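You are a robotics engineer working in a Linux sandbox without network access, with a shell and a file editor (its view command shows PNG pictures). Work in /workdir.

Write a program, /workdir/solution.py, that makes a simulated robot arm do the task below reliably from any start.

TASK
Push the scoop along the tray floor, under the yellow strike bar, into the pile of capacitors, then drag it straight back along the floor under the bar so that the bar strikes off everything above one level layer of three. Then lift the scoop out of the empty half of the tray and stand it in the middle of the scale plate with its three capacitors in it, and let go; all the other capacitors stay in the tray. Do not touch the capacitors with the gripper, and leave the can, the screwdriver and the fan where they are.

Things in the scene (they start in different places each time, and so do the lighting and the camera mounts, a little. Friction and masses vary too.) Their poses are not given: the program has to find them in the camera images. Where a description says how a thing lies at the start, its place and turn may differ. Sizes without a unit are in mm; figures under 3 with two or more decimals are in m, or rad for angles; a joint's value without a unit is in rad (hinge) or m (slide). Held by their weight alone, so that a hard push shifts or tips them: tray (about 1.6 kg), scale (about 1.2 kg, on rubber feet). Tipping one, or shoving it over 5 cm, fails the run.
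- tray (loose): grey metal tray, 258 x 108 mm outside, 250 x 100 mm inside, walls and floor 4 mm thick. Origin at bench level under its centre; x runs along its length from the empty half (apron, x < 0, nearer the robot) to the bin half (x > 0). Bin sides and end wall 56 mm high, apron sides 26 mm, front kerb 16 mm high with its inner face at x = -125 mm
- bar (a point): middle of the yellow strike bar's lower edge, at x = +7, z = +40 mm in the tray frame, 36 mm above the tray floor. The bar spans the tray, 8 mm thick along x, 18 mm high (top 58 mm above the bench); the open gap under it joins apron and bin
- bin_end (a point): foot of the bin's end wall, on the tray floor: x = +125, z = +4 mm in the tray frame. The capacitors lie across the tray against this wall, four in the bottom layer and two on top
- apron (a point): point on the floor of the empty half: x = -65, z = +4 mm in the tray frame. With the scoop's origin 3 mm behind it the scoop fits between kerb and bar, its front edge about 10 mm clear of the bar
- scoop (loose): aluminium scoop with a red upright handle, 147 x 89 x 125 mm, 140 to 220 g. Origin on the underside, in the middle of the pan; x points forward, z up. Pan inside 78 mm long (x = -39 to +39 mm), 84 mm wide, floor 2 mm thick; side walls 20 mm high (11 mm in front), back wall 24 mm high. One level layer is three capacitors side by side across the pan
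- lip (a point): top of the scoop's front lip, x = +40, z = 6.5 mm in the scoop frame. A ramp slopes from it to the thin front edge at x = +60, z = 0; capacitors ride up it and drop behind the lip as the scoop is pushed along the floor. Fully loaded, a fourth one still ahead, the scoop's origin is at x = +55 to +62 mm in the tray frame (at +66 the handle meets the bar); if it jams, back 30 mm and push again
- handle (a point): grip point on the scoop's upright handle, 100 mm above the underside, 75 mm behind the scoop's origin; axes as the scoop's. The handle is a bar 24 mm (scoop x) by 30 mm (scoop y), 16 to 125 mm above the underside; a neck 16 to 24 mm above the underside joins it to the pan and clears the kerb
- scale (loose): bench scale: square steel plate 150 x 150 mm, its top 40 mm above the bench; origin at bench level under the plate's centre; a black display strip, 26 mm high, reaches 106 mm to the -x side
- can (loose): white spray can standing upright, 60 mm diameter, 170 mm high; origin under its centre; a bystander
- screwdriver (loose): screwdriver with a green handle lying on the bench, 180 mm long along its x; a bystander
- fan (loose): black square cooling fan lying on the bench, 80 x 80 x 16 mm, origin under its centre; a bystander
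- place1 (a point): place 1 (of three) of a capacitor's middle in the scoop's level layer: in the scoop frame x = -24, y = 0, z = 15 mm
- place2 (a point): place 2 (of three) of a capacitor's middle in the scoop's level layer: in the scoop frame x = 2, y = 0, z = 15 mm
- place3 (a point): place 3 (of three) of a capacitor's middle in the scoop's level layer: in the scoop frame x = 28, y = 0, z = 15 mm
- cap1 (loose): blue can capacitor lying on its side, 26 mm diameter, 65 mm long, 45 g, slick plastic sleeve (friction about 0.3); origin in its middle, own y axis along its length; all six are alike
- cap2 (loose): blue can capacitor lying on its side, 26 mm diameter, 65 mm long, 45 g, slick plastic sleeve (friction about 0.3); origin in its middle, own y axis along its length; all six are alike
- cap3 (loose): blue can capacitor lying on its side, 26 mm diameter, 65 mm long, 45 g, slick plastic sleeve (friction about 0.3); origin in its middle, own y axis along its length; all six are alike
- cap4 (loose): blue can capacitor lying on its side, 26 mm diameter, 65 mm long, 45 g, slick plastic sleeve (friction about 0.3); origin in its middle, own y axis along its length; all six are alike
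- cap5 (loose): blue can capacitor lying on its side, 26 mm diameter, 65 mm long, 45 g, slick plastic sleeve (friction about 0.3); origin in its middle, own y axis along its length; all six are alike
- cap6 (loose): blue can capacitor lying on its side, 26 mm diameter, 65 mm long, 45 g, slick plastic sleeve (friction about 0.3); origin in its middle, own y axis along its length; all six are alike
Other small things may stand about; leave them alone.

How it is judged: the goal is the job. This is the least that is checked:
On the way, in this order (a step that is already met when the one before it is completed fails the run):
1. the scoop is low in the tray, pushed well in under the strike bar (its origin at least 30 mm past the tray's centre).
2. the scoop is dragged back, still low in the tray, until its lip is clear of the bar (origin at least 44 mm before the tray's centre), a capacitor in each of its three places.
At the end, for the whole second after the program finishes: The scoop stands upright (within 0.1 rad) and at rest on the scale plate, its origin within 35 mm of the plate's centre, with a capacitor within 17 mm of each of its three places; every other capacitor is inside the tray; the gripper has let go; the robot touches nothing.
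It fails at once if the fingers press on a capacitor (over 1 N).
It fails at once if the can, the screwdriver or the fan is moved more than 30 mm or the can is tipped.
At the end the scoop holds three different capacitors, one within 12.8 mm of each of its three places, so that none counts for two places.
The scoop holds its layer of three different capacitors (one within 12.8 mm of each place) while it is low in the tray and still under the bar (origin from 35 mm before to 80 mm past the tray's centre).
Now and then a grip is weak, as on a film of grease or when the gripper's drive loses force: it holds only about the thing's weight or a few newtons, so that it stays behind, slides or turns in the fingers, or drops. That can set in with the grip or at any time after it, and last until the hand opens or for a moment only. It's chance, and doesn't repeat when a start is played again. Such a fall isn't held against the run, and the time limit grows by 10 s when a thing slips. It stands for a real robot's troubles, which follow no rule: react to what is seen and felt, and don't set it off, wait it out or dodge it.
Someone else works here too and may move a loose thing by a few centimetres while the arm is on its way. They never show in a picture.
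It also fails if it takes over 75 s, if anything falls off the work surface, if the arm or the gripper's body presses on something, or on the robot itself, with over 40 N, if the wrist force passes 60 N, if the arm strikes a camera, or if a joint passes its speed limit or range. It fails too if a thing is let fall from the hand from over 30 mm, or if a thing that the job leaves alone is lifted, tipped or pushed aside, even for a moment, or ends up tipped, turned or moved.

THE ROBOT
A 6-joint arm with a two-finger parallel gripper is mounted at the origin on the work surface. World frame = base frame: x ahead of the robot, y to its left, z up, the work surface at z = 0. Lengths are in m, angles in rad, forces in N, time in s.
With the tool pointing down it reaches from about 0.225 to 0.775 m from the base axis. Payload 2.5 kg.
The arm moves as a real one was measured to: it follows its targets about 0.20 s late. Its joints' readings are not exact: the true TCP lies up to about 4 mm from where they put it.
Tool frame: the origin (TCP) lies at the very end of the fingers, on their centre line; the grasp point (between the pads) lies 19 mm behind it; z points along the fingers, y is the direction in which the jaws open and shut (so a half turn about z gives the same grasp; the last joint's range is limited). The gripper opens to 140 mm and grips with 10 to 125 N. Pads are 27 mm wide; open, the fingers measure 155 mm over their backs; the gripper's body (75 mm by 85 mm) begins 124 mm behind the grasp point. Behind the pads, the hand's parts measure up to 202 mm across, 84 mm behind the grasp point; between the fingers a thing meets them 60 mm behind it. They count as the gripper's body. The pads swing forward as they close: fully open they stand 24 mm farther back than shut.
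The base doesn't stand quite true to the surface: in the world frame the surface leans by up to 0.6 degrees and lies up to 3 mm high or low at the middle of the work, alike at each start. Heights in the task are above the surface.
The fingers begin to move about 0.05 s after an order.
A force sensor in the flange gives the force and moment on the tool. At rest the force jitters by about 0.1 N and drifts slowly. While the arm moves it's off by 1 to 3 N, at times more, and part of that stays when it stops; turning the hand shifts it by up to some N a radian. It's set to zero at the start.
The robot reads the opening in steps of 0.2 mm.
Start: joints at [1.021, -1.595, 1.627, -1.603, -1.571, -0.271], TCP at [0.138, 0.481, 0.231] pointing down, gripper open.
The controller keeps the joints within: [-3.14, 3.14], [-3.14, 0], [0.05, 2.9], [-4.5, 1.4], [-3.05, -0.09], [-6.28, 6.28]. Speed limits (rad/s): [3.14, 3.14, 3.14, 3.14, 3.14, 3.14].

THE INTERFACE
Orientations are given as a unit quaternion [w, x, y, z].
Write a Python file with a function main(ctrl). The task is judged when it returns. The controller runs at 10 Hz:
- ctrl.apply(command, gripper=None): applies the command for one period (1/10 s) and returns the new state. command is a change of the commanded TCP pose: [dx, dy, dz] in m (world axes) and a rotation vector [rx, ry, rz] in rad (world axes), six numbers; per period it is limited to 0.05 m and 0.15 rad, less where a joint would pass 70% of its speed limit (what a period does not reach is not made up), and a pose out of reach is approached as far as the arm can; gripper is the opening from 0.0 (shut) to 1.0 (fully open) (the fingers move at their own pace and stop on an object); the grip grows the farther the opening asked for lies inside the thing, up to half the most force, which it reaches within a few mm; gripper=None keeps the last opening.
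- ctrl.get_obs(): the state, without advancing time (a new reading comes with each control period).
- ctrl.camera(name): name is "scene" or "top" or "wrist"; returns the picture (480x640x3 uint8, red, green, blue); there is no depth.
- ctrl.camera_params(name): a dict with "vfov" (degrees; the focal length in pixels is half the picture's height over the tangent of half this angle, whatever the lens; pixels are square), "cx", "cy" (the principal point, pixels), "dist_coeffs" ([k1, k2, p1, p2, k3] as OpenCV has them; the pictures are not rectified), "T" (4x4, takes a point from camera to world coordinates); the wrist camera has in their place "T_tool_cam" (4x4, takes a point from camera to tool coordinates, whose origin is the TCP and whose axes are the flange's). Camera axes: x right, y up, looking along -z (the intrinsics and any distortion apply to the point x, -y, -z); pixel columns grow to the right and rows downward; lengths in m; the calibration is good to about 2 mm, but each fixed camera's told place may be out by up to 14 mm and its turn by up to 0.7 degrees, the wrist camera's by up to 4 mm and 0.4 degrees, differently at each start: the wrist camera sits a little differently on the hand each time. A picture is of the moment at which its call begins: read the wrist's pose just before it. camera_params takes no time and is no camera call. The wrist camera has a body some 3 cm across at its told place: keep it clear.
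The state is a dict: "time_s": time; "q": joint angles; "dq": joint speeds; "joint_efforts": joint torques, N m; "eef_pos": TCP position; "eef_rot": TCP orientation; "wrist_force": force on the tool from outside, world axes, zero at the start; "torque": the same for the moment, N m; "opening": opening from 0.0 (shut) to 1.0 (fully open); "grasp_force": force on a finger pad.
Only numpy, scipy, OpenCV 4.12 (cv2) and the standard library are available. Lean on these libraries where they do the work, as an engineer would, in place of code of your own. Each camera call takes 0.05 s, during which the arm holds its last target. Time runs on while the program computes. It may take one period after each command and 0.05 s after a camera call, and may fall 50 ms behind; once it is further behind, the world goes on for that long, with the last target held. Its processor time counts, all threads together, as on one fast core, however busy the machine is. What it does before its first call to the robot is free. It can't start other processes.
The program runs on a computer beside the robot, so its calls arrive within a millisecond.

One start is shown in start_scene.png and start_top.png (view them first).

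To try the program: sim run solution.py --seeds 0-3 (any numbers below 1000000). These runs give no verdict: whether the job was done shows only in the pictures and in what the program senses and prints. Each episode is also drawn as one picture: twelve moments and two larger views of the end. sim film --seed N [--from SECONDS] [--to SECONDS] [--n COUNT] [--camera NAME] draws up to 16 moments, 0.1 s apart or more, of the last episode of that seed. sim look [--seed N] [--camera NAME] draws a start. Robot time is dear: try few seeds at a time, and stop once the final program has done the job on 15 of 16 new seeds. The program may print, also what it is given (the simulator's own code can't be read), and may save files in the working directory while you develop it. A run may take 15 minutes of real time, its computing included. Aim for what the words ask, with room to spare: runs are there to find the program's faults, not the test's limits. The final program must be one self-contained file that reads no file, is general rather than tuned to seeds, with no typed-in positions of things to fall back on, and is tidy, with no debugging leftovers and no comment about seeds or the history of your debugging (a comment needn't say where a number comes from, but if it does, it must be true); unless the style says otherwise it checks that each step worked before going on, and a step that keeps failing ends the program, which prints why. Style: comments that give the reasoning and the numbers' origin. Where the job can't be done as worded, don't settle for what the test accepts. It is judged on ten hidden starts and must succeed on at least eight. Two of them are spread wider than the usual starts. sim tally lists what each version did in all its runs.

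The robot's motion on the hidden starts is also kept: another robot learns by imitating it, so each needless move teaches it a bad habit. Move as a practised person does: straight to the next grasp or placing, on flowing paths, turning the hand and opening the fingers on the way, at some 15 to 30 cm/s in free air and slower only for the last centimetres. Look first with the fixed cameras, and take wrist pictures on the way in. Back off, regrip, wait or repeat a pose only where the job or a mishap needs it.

View /workdir/start_scene.png

View /workdir/start_top.png

```bash
cd /workdir; ls -la; sim --help; nproc; python3 -c "import cv2,scipy,numpy;print(cv2.__version__,scipy.__version__,numpy.__version__)"
```

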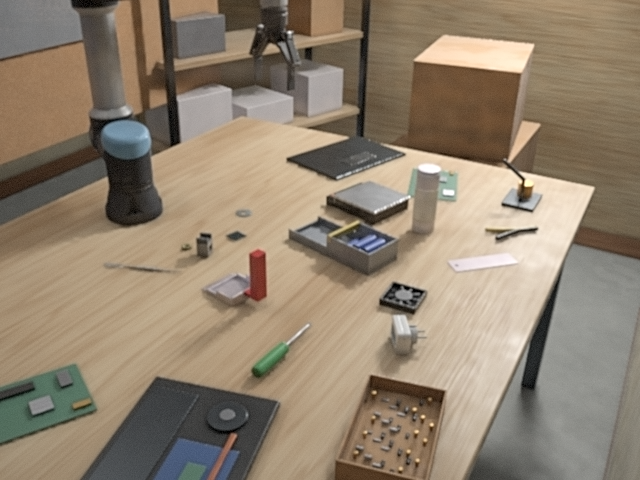

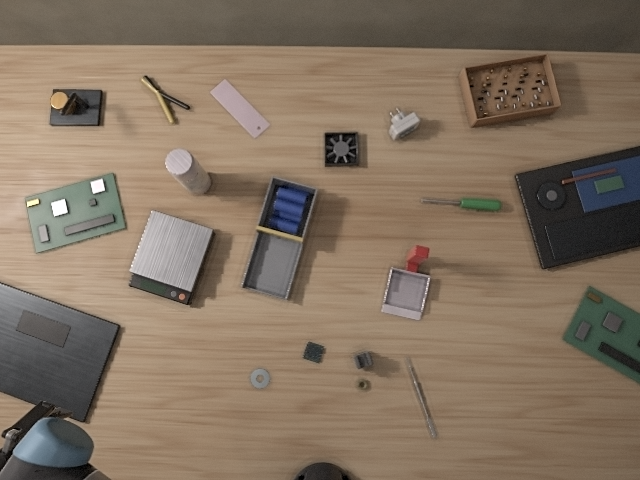

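```text
total 820
drwxr-xr-x  3 agent agent   4096 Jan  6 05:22 .
drwxr-xr-x 23 root  root    4096 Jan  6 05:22 ..
drwxr-xr-x  2 agent agent   4096 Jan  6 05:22 pics
-rw-r--r--  1 agent agent 432525 Jan  1  1970 start_scene.png
-rw-r--r--  1 agent agent 389564 Jan  1  1970 start_top.png
usage: sim [-h] {run,look,film,tally} ...

positional arguments:
  {run,look,film,tally}

options:
  -h, --help            show this help message and exit
4
4.12.0 1.16.1 2.3.5
```

```bash
cd /workdir; for c in run look film tally; do sim $c --help; done; ls pics; for s in 0 1 2 3 4 5; do sim look --seed $s --camera top; done; sim look --seed 0 --camera wrist
```

```text
usage: sim run [-h] [--seeds SEEDS] [--film] program

positional arguments:
  program

options:
  -h, --help     show this help message and exit
  --seeds SEEDS
  --film
usage: sim look [-h] [--seed SEED] [--camera CAMERA]

options:
  -h, --help       show this help message and exit
  --seed SEED
  --camera CAMERA
usage: sim film [-h] [--seed SEED] [--from START] [--to STOP] [--n N]
                [--camera CAMERA]

options:
  -h, --help       show this help message and exit
  --seed SEED
  --from START
  --to STOP
  --n N
  --camera CAMERA
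usage: sim tally [-h] [program]

positional arguments:
  program

options:
  -h, --help  show this help message and exit
picture: /workdir/pics/look_1.png
picture: /workdir/pics/look_2.png
picture: /workdir/pics/look_3.png
picture: /workdir/pics/look_4.png
picture: /workdir/pics/look_5.png
picture: /workdir/pics/look_6.png
picture: /workdir/pics/look_7.png
```

```bash
cd /workdir; python3 -c "
import cv2,numpy as np
I=[cv2.imread(f'pics/look_{i}.png') for i in range(1,8)]
print([i.shape for i in I])
cv2.imwrite('m.png',np.vstack([np.hstack(I[0:2]),np.hstack(I[2:4]),np.hstack(I[4:6])]))"
```

View /workdir/m.png

View /workdir/pics/look_7.png

```text
[(480, 640, 3), (480, 640, 3), (480, 640, 3), (480, 640, 3), (480, 640, 3), (480, 640, 3), (480, 640, 3)]
```

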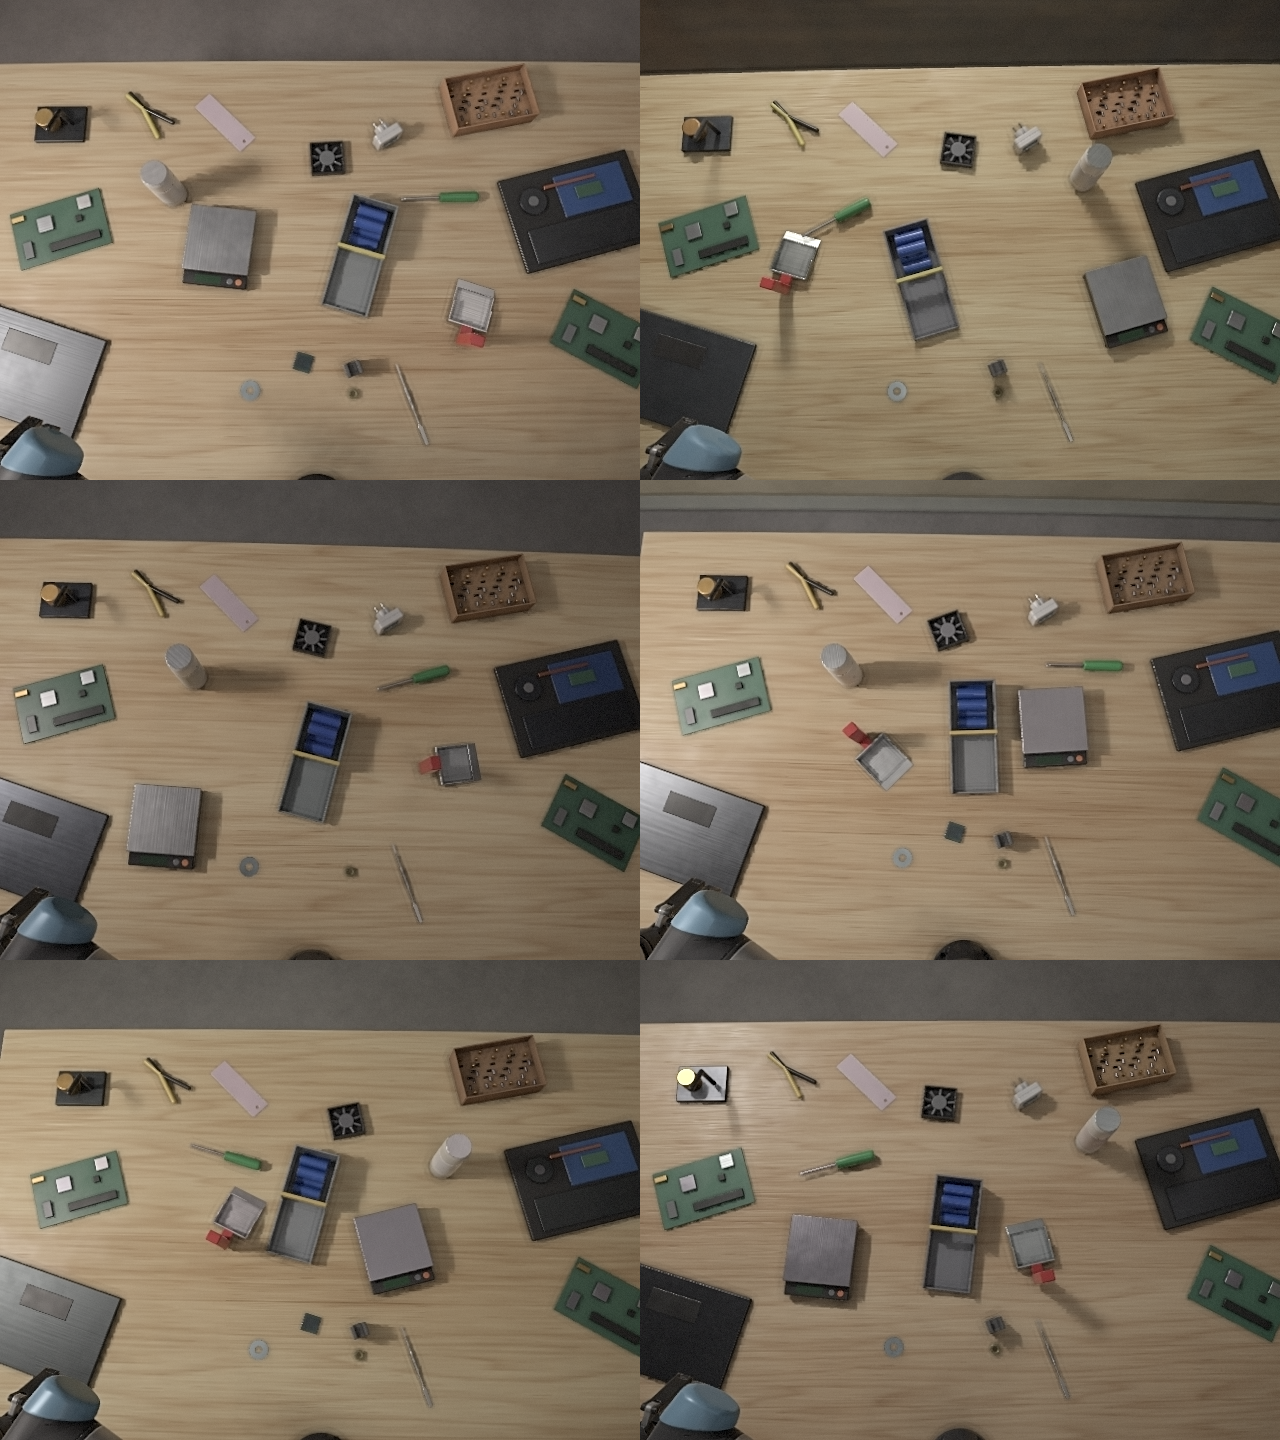

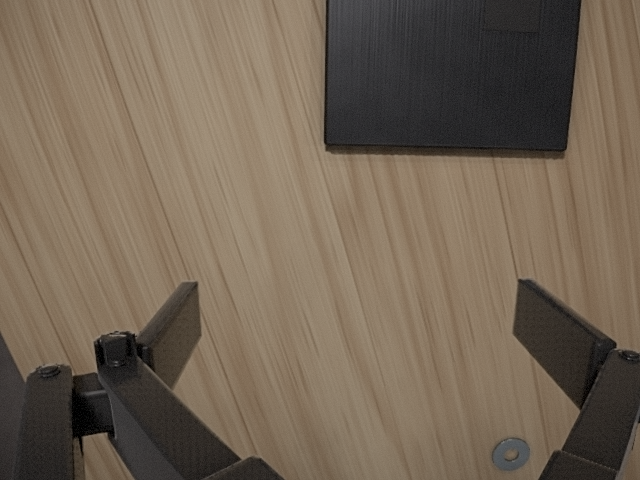

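```bash
cd /workdir; mkdir -p data; cat > cap.py <<'E'
import numpy as np, pickle, time, os
def main(ctrl):
    o=ctrl.get_obs()
    d={'obs':o}
    for n in ('top','scene','wrist'):
        d[n]=ctrl.camera(n); d[n+'_p']=ctrl.camera_params(n)
        print(n,d[n+'_p'])
    print(o)
    pickle.dump(d,open('data/s_%d.pkl'%time.time_ns(),'wb'))
E
time sim run cap.py --seeds 0-1; ls data pics
```

```text
seed 0: ran (1.45 s)
  peaks (forces smoothed over 0.04 s; joint_speed as a share of its limit): {'wrist_N': 0.02, 'joint_speed': 0.0}
  printed:
    top {'vfov': 48.955480027913346, 'cx': 317.1085382591979, 'cy': 246.6807038641425, 'dist_coeffs': array([-0.03666734,  0.        ,  0.        ,  0.        ,  0.        ]), 'T': array([[-0.01300629,  0.9834579 , -0.1806693 ,  0.36094113],
           [-0.99989643, -0.01167857,  0.00841076,  0.00625939],
           [ 0.00616167,  0.18075998,  0.98350794,  1.20960888],
           [ 0.        ,  0.        ,  0.        ,  1.        ]])}
    scene {'vfov': 40.37970249028907, 'cx': 321.49265400060597, 'cy': 236.9252394422669, 'dist_coeffs': array([-0.07334529,  0.        ,  0.        ,  0.        ,  0.        ]), 'T': array([[ 0.88088751, -0.2280457 ,  0.41476782,  1.15698413],
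           [ 0.47331867,  0.41963684, -0.77451556, -1.11558444],
           [ 0.00257309,  0.87857844,  0.47759114,  0.78839083],
           [ 0.        ,  0.        ,  0.        ,  1.        ]])}
    wrist {'vfov': 52.91558830361413, 'cx': 320.2868920276411, 'cy': 235.3237204801908, 'dist_coeffs': array([-0.08699319,  0.        ,  0.        ,  0.        ,  0.        ]), 'T_tool_cam': array([[ 8.52470466e-04,  9.71486190e-01,  2.37094614e-01,
             7.91995892e-02],
           [ 9.99999289e-01, -1.02575746e-03,  6.07518444e-04,
            -1.62317525e-02],
           [ 8.33397349e-04,  2.37093927e-01, -9.71486374e-01,
            -2.24901649e-01],
           [ 0.00000000e+00,  0.00000000e+00,  0.00000000e+00,
             1.00000000e+00]])}
    {'time_s': 0.0, 'q': array([ 1.020672, -1.594512,  1.627248, -1.603488, -1.5708  , -0.271368]), 'dq': array([ 0.00038148, -0.00015162, -0.00028363, -0.00028669, -0.00020319,
            0.00034817]), 'joint_efforts': array([ 1.44165109e-01, -2.27040213e+01, -2.36992802e+01, -2.63323648e+00,
            5.94955637e-03,  1.68205168e-03]), 'eef_pos': array([0.13759917, 0.48068042, 0.23117984]), 'eef_rot': array([ 9.81987293e-06,  7.98486129e-01,  6.02013207e-01, -1.99539317e-05]), 'wrist_force': array([0., 0., 0.]), 'torque': array([-4.91877605e-05, -6.92087504e-04,  4.18650929e-04]), 'grasp_force': 0.0, 'opening': 1.0006857142857142}
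seed 1: ran (1.45 s)
  peaks (forces smoothed over 0.04 s; joint_speed as a share of its limit): {'wrist_N': 0.02, 'joint_speed': 0.0}
  printed:
    top {'vfov': 48.955480027913346, 'cx': 317.1085382591979, 'cy': 246.6807038641425, 'dist_coeffs': array([-0.03666734,  0.        ,  0.        ,  0.        ,  0.        ]), 'T': array([[-1.95321150e-02,  9.81655882e-01, -1.89658181e-01,
             3.33461929e-01],
           [-9.99798059e-01, -2.00739871e-02, -9.36299443e-04,
             1.99265483e-02],
           [-4.72631974e-03,  1.89601593e-01,  9.81849733e-01,
             1.22409811e+00],
           [ 0.00000000e+00,  0.00000000e+00,  0.00000000e+00,
             1.00000000e+00]])}
    scene {'vfov': 40.37970249028907, 'cx': 321.49265400060597, 'cy': 236.9252394422669, 'dist_coeffs': array([-0.07334529,  0.        ,  0.        ,  0.        ,  0.        ]), 'T': array([[ 0.88069002, -0.22600967,  0.41629883,  1.16348715],
           [ 0.4735144 ,  0.3959058 , -0.78679268, -1.13489677],
           [ 0.01300763,  0.89004395,  0.45568912,  0.74248734],
           [ 0.        ,  0.        ,  0.        ,  1.        ]])}
    wrist {'vfov': 52.91558830361413, 'cx': 320.2868920276411, 'cy': 235.3237204801908, 'dist_coeffs': array([-0.08699319,  0.        ,  0.        ,  0.        ,  0.        ]), 'T_tool_cam': array([[ 8.52470466e-04,  9.71486190e-01,  2.37094614e-01,
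             7.91991393e-02],
           [ 9.99999289e-01, -1.02575746e-03,  6.07518444e-04,
            -1.62275940e-02],
           [ 8.33397349e-04,  2.37093927e-01, -9.71486374e-01,
            -2.24903656e-01],
           [ 0.00000000e+00,  0.00000000e+00,  0.00000000e+00,
             1.00000000e+00]])}
    {'time_s': 0.0, 'q': array([ 1.020708, -1.594488,  1.6272  , -1.603524, -1.570788, -0.271284]), 'dq': array([-5.88793844e-05,  1.58798986e-04, -1.89706609e-04, -4.81591454e-05,
            1.02219481e-03,  9.03802218e-04]), 'joint_efforts': array([ 1.45052947e-01, -2.27093901e+01, -2.36972539e+01, -2.63262847e+00,
            1.04737808e-02,  3.85701178e-03]), 'eef_pos': array([0.13759463, 0.48071407, 0.23119548]), 'eef_rot': array([-6.74274410e-06,  7.98500577e-01,  6.01994044e-01,  5.76902244e-06]), 'wrist_force': array([0., 0., 0.]), 'torque': array([0.00802169, 0.00534748, 0.00302266]), 'grasp_force': 0.0, 'opening': 1.0006857142857142}
2 run
data:
s_1799213009101499644.pkl
s_1799213009172856930.pkl

pics:
look_1.png
look_2.png
look_3.png
look_4.png
look_5.png
look_6.png
look_7.png

real	0m2.997s
user	0m0.025s
sys	0m0.004s
```

```bash
cd /workdir; sed -i '/print/d' cap.py; sed -i "s/d\[n\]=ctrl.camera(n);.*/&/" cap.py; rm data/*; cat > cap.py <<'E'
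import numpy as np, pickle, time
def main(ctrl):
    d={'obs':ctrl.get_obs()}
    for n in ('top','scene'):
        d[n]=ctrl.camera(n); d[n+'_p']=ctrl.camera_params(n)
    f='data/s_%d.pkl'%time.time_ns(); print(f)
    pickle.dump(d,open(f,'wb'))
E
sim run cap.py --seeds 0-19 > log.txt; python3 - <<'E'
import re,os,pickle,cv2,numpy as np
t=open('log.txt').read()
for s,f in re.findall(r'seed (\d+):.*?(data/s_\d+.pkl)',t,re.S): os.rename(f,f'data/start{s}.pkl')
I=[pickle.load(open(f'data/start{s}.pkl','rb'))['top'][80:400,80:560,::-1] for s in range(6,18)]
cv2.imwrite('m.png',np.vstack([np.hstack(I[i:i+3]) for i in range(0,12,3)]))
E
```

View /workdir/m.png

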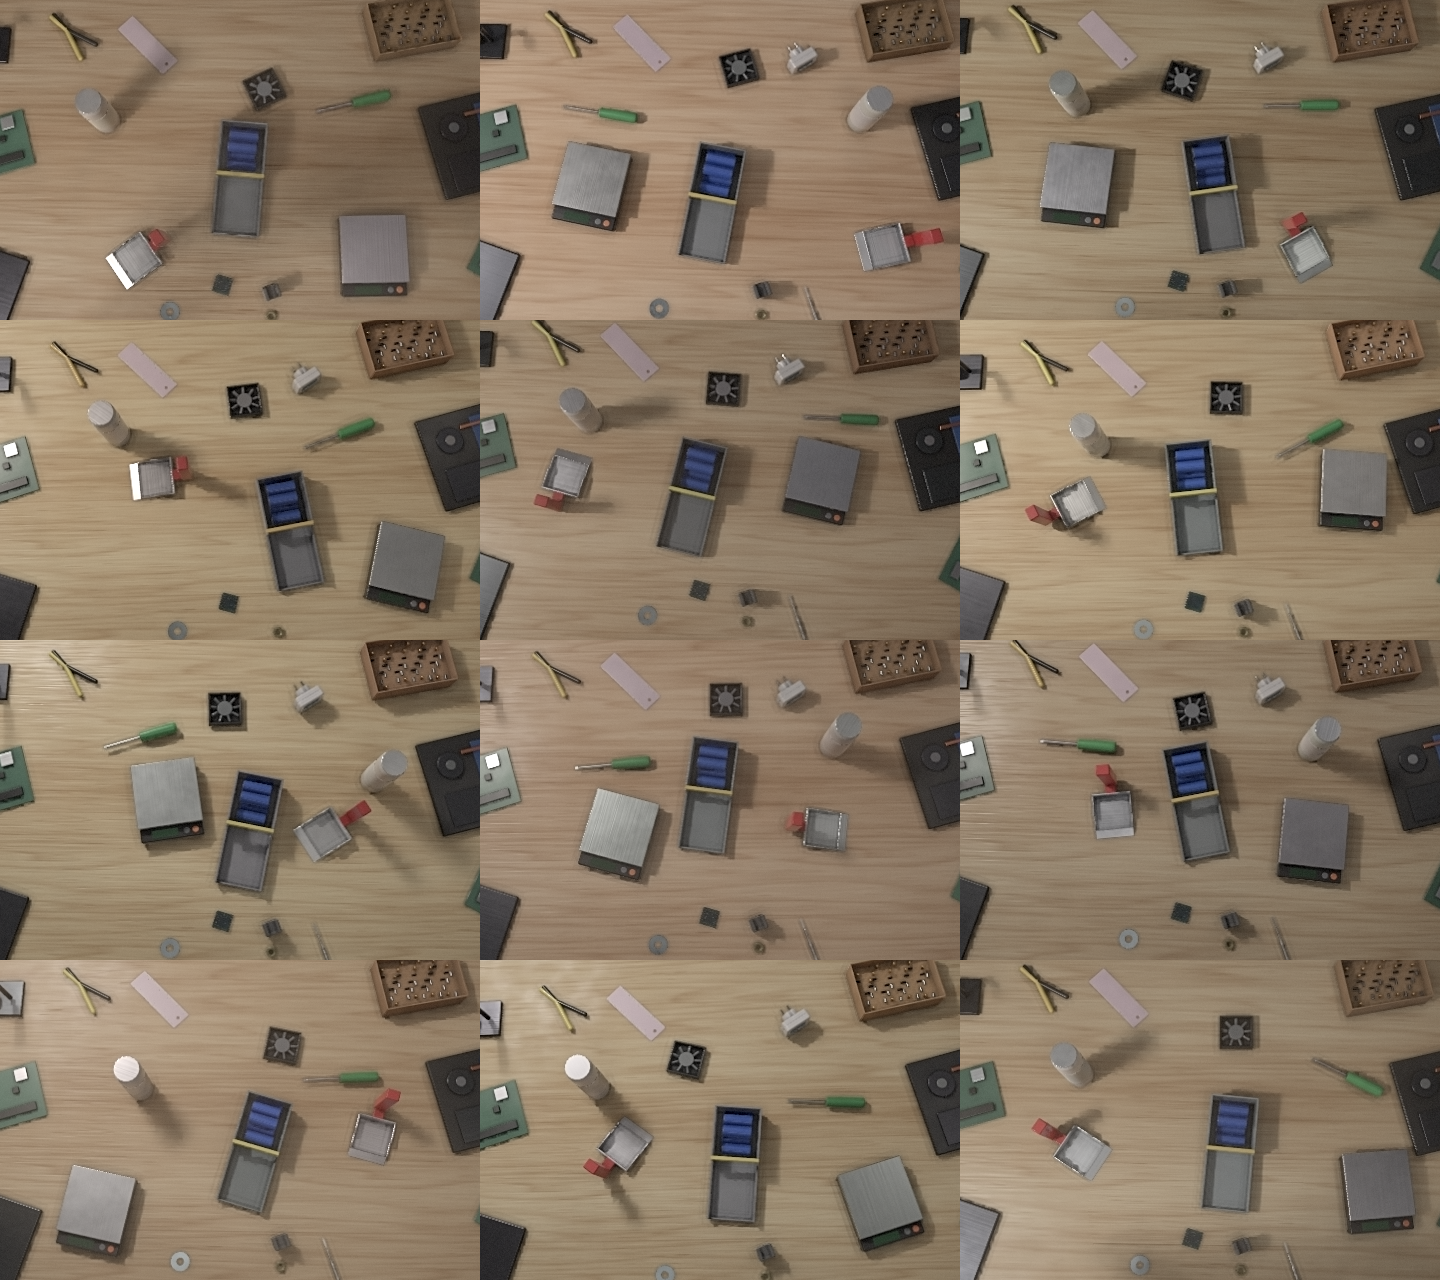

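```bash
cd /workdir; python3 - <<'E'
import pickle,cv2,numpy as np
a=pickle.load(open('data/start12.pkl','rb'));b=pickle.load(open('data/start7.pkl','rb'))
A=cv2.resize(a['top'][170:340,190:500,::-1],None,fx=4.5,fy=4.5,interpolation=cv2.INTER_CUBIC)
B=cv2.resize(a['scene'][150:320,190:500,::-1],None,fx=4.5,fy=4.5,interpolation=cv2.INTER_CUBIC)
cv2.imwrite('m.png',np.vstack([A,B]))
E
```

View /workdir/m.png

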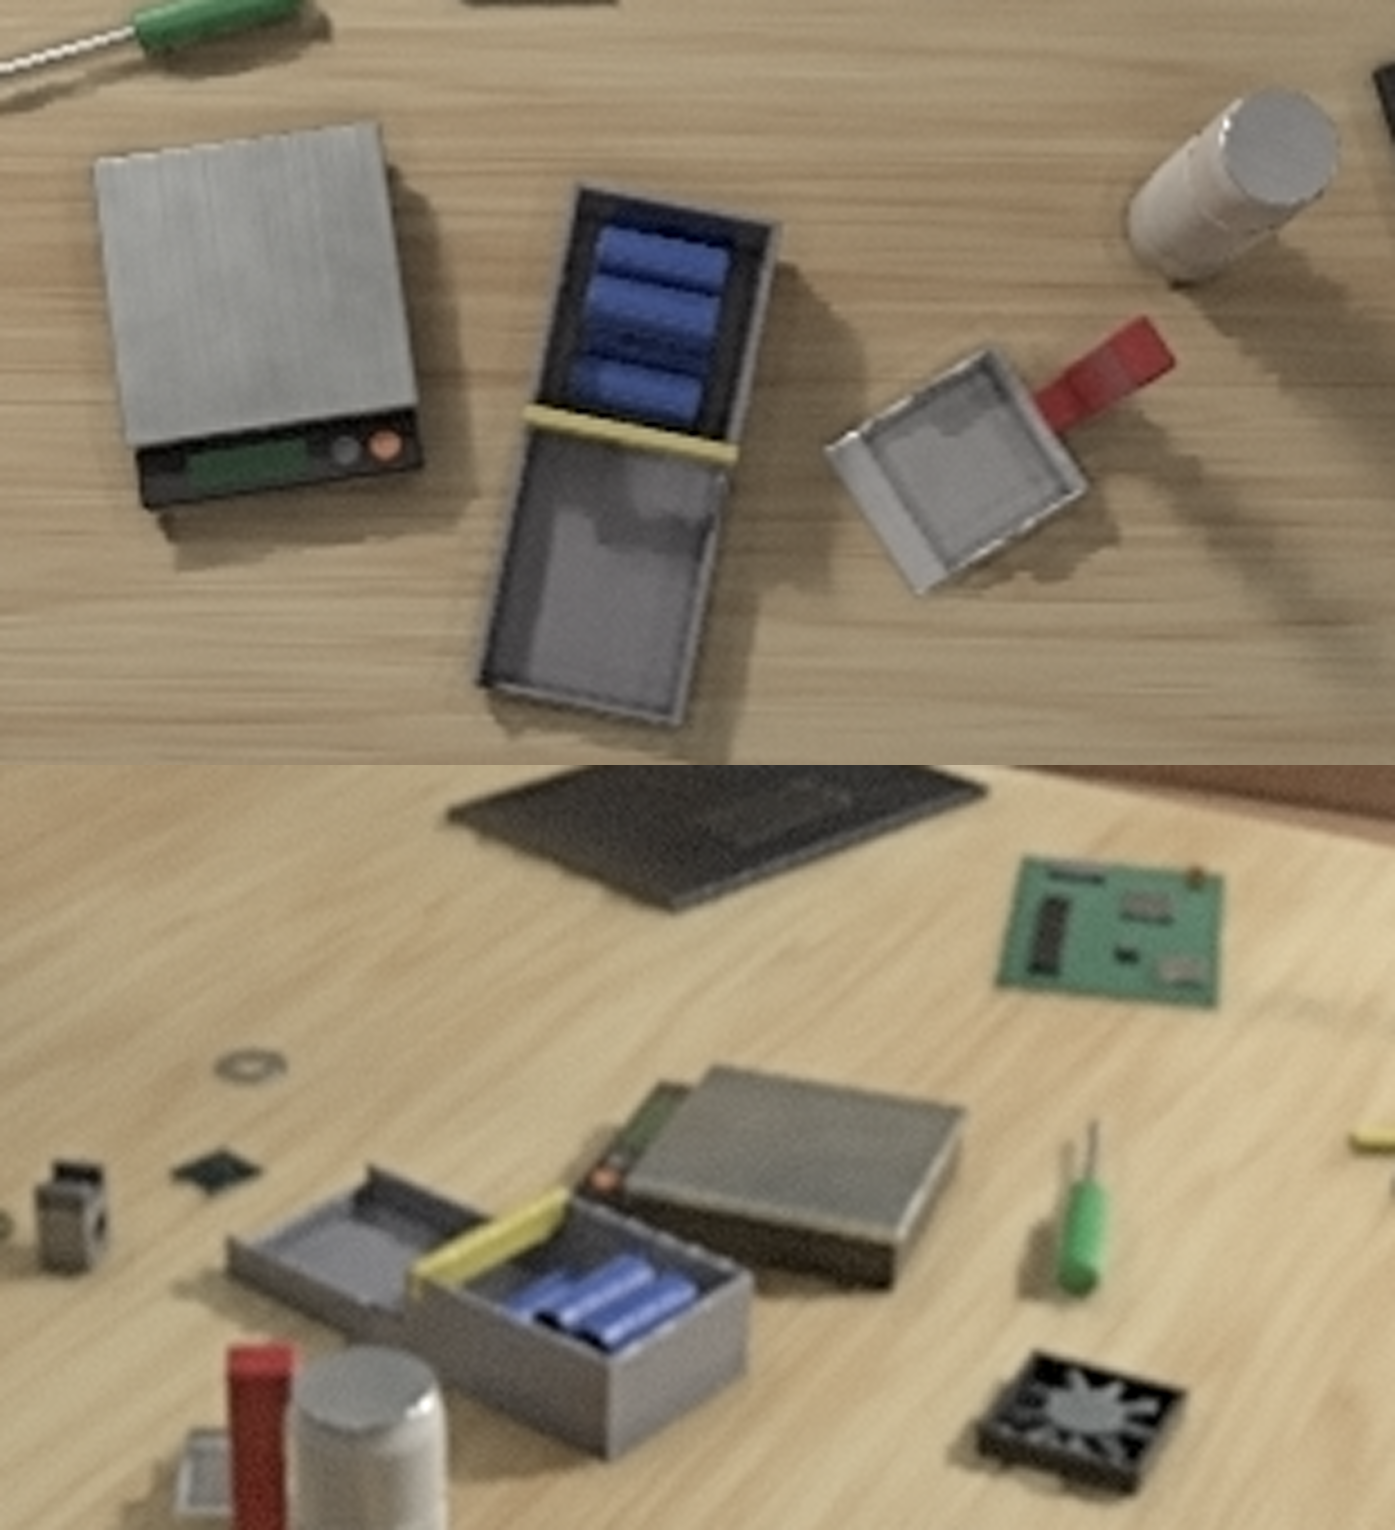

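```bash
cd /workdir; python3 - <<'E'
import pickle,cv2,numpy as np
rows=[]
for s in (6,7,12,17):
    a=pickle.load(open(f'data/start{s}.pkl','rb'))['top']
    L=np.log(cv2.GaussianBlur(a,(0,0),.7).astype(np.float32)+8)
    u=L[...,0]-L[...,1];v=L[...,1]-L[...,2]
    print(s,np.median(u[100:400]),np.median(v[100:400]),np.percentile(u[100:400],[99.7,99.9]))
    f=lambda x:cv2.applyColorMap(np.clip(x,0,255).astype(np.uint8),cv2.COLORMAP_TURBO)[80:400,80:560]
    rows.append(np.hstack([a[80:400,80:560,::-1],f(u*200+50),f(v*200+100)]))
cv2.imwrite('m.png',np.vstack(rows))
E
```

View /workdir/m.png

```text
6 0.14732504 0.18924189 [0.2513144  0.44087339]
7 0.15805674 0.17142248 [0.36611557 0.77559157]
12 0.10986662 0.20236874 [0.30368233 0.64185467]
17 0.114663124 0.17471695 [0.24740839 0.5133544 ]
```

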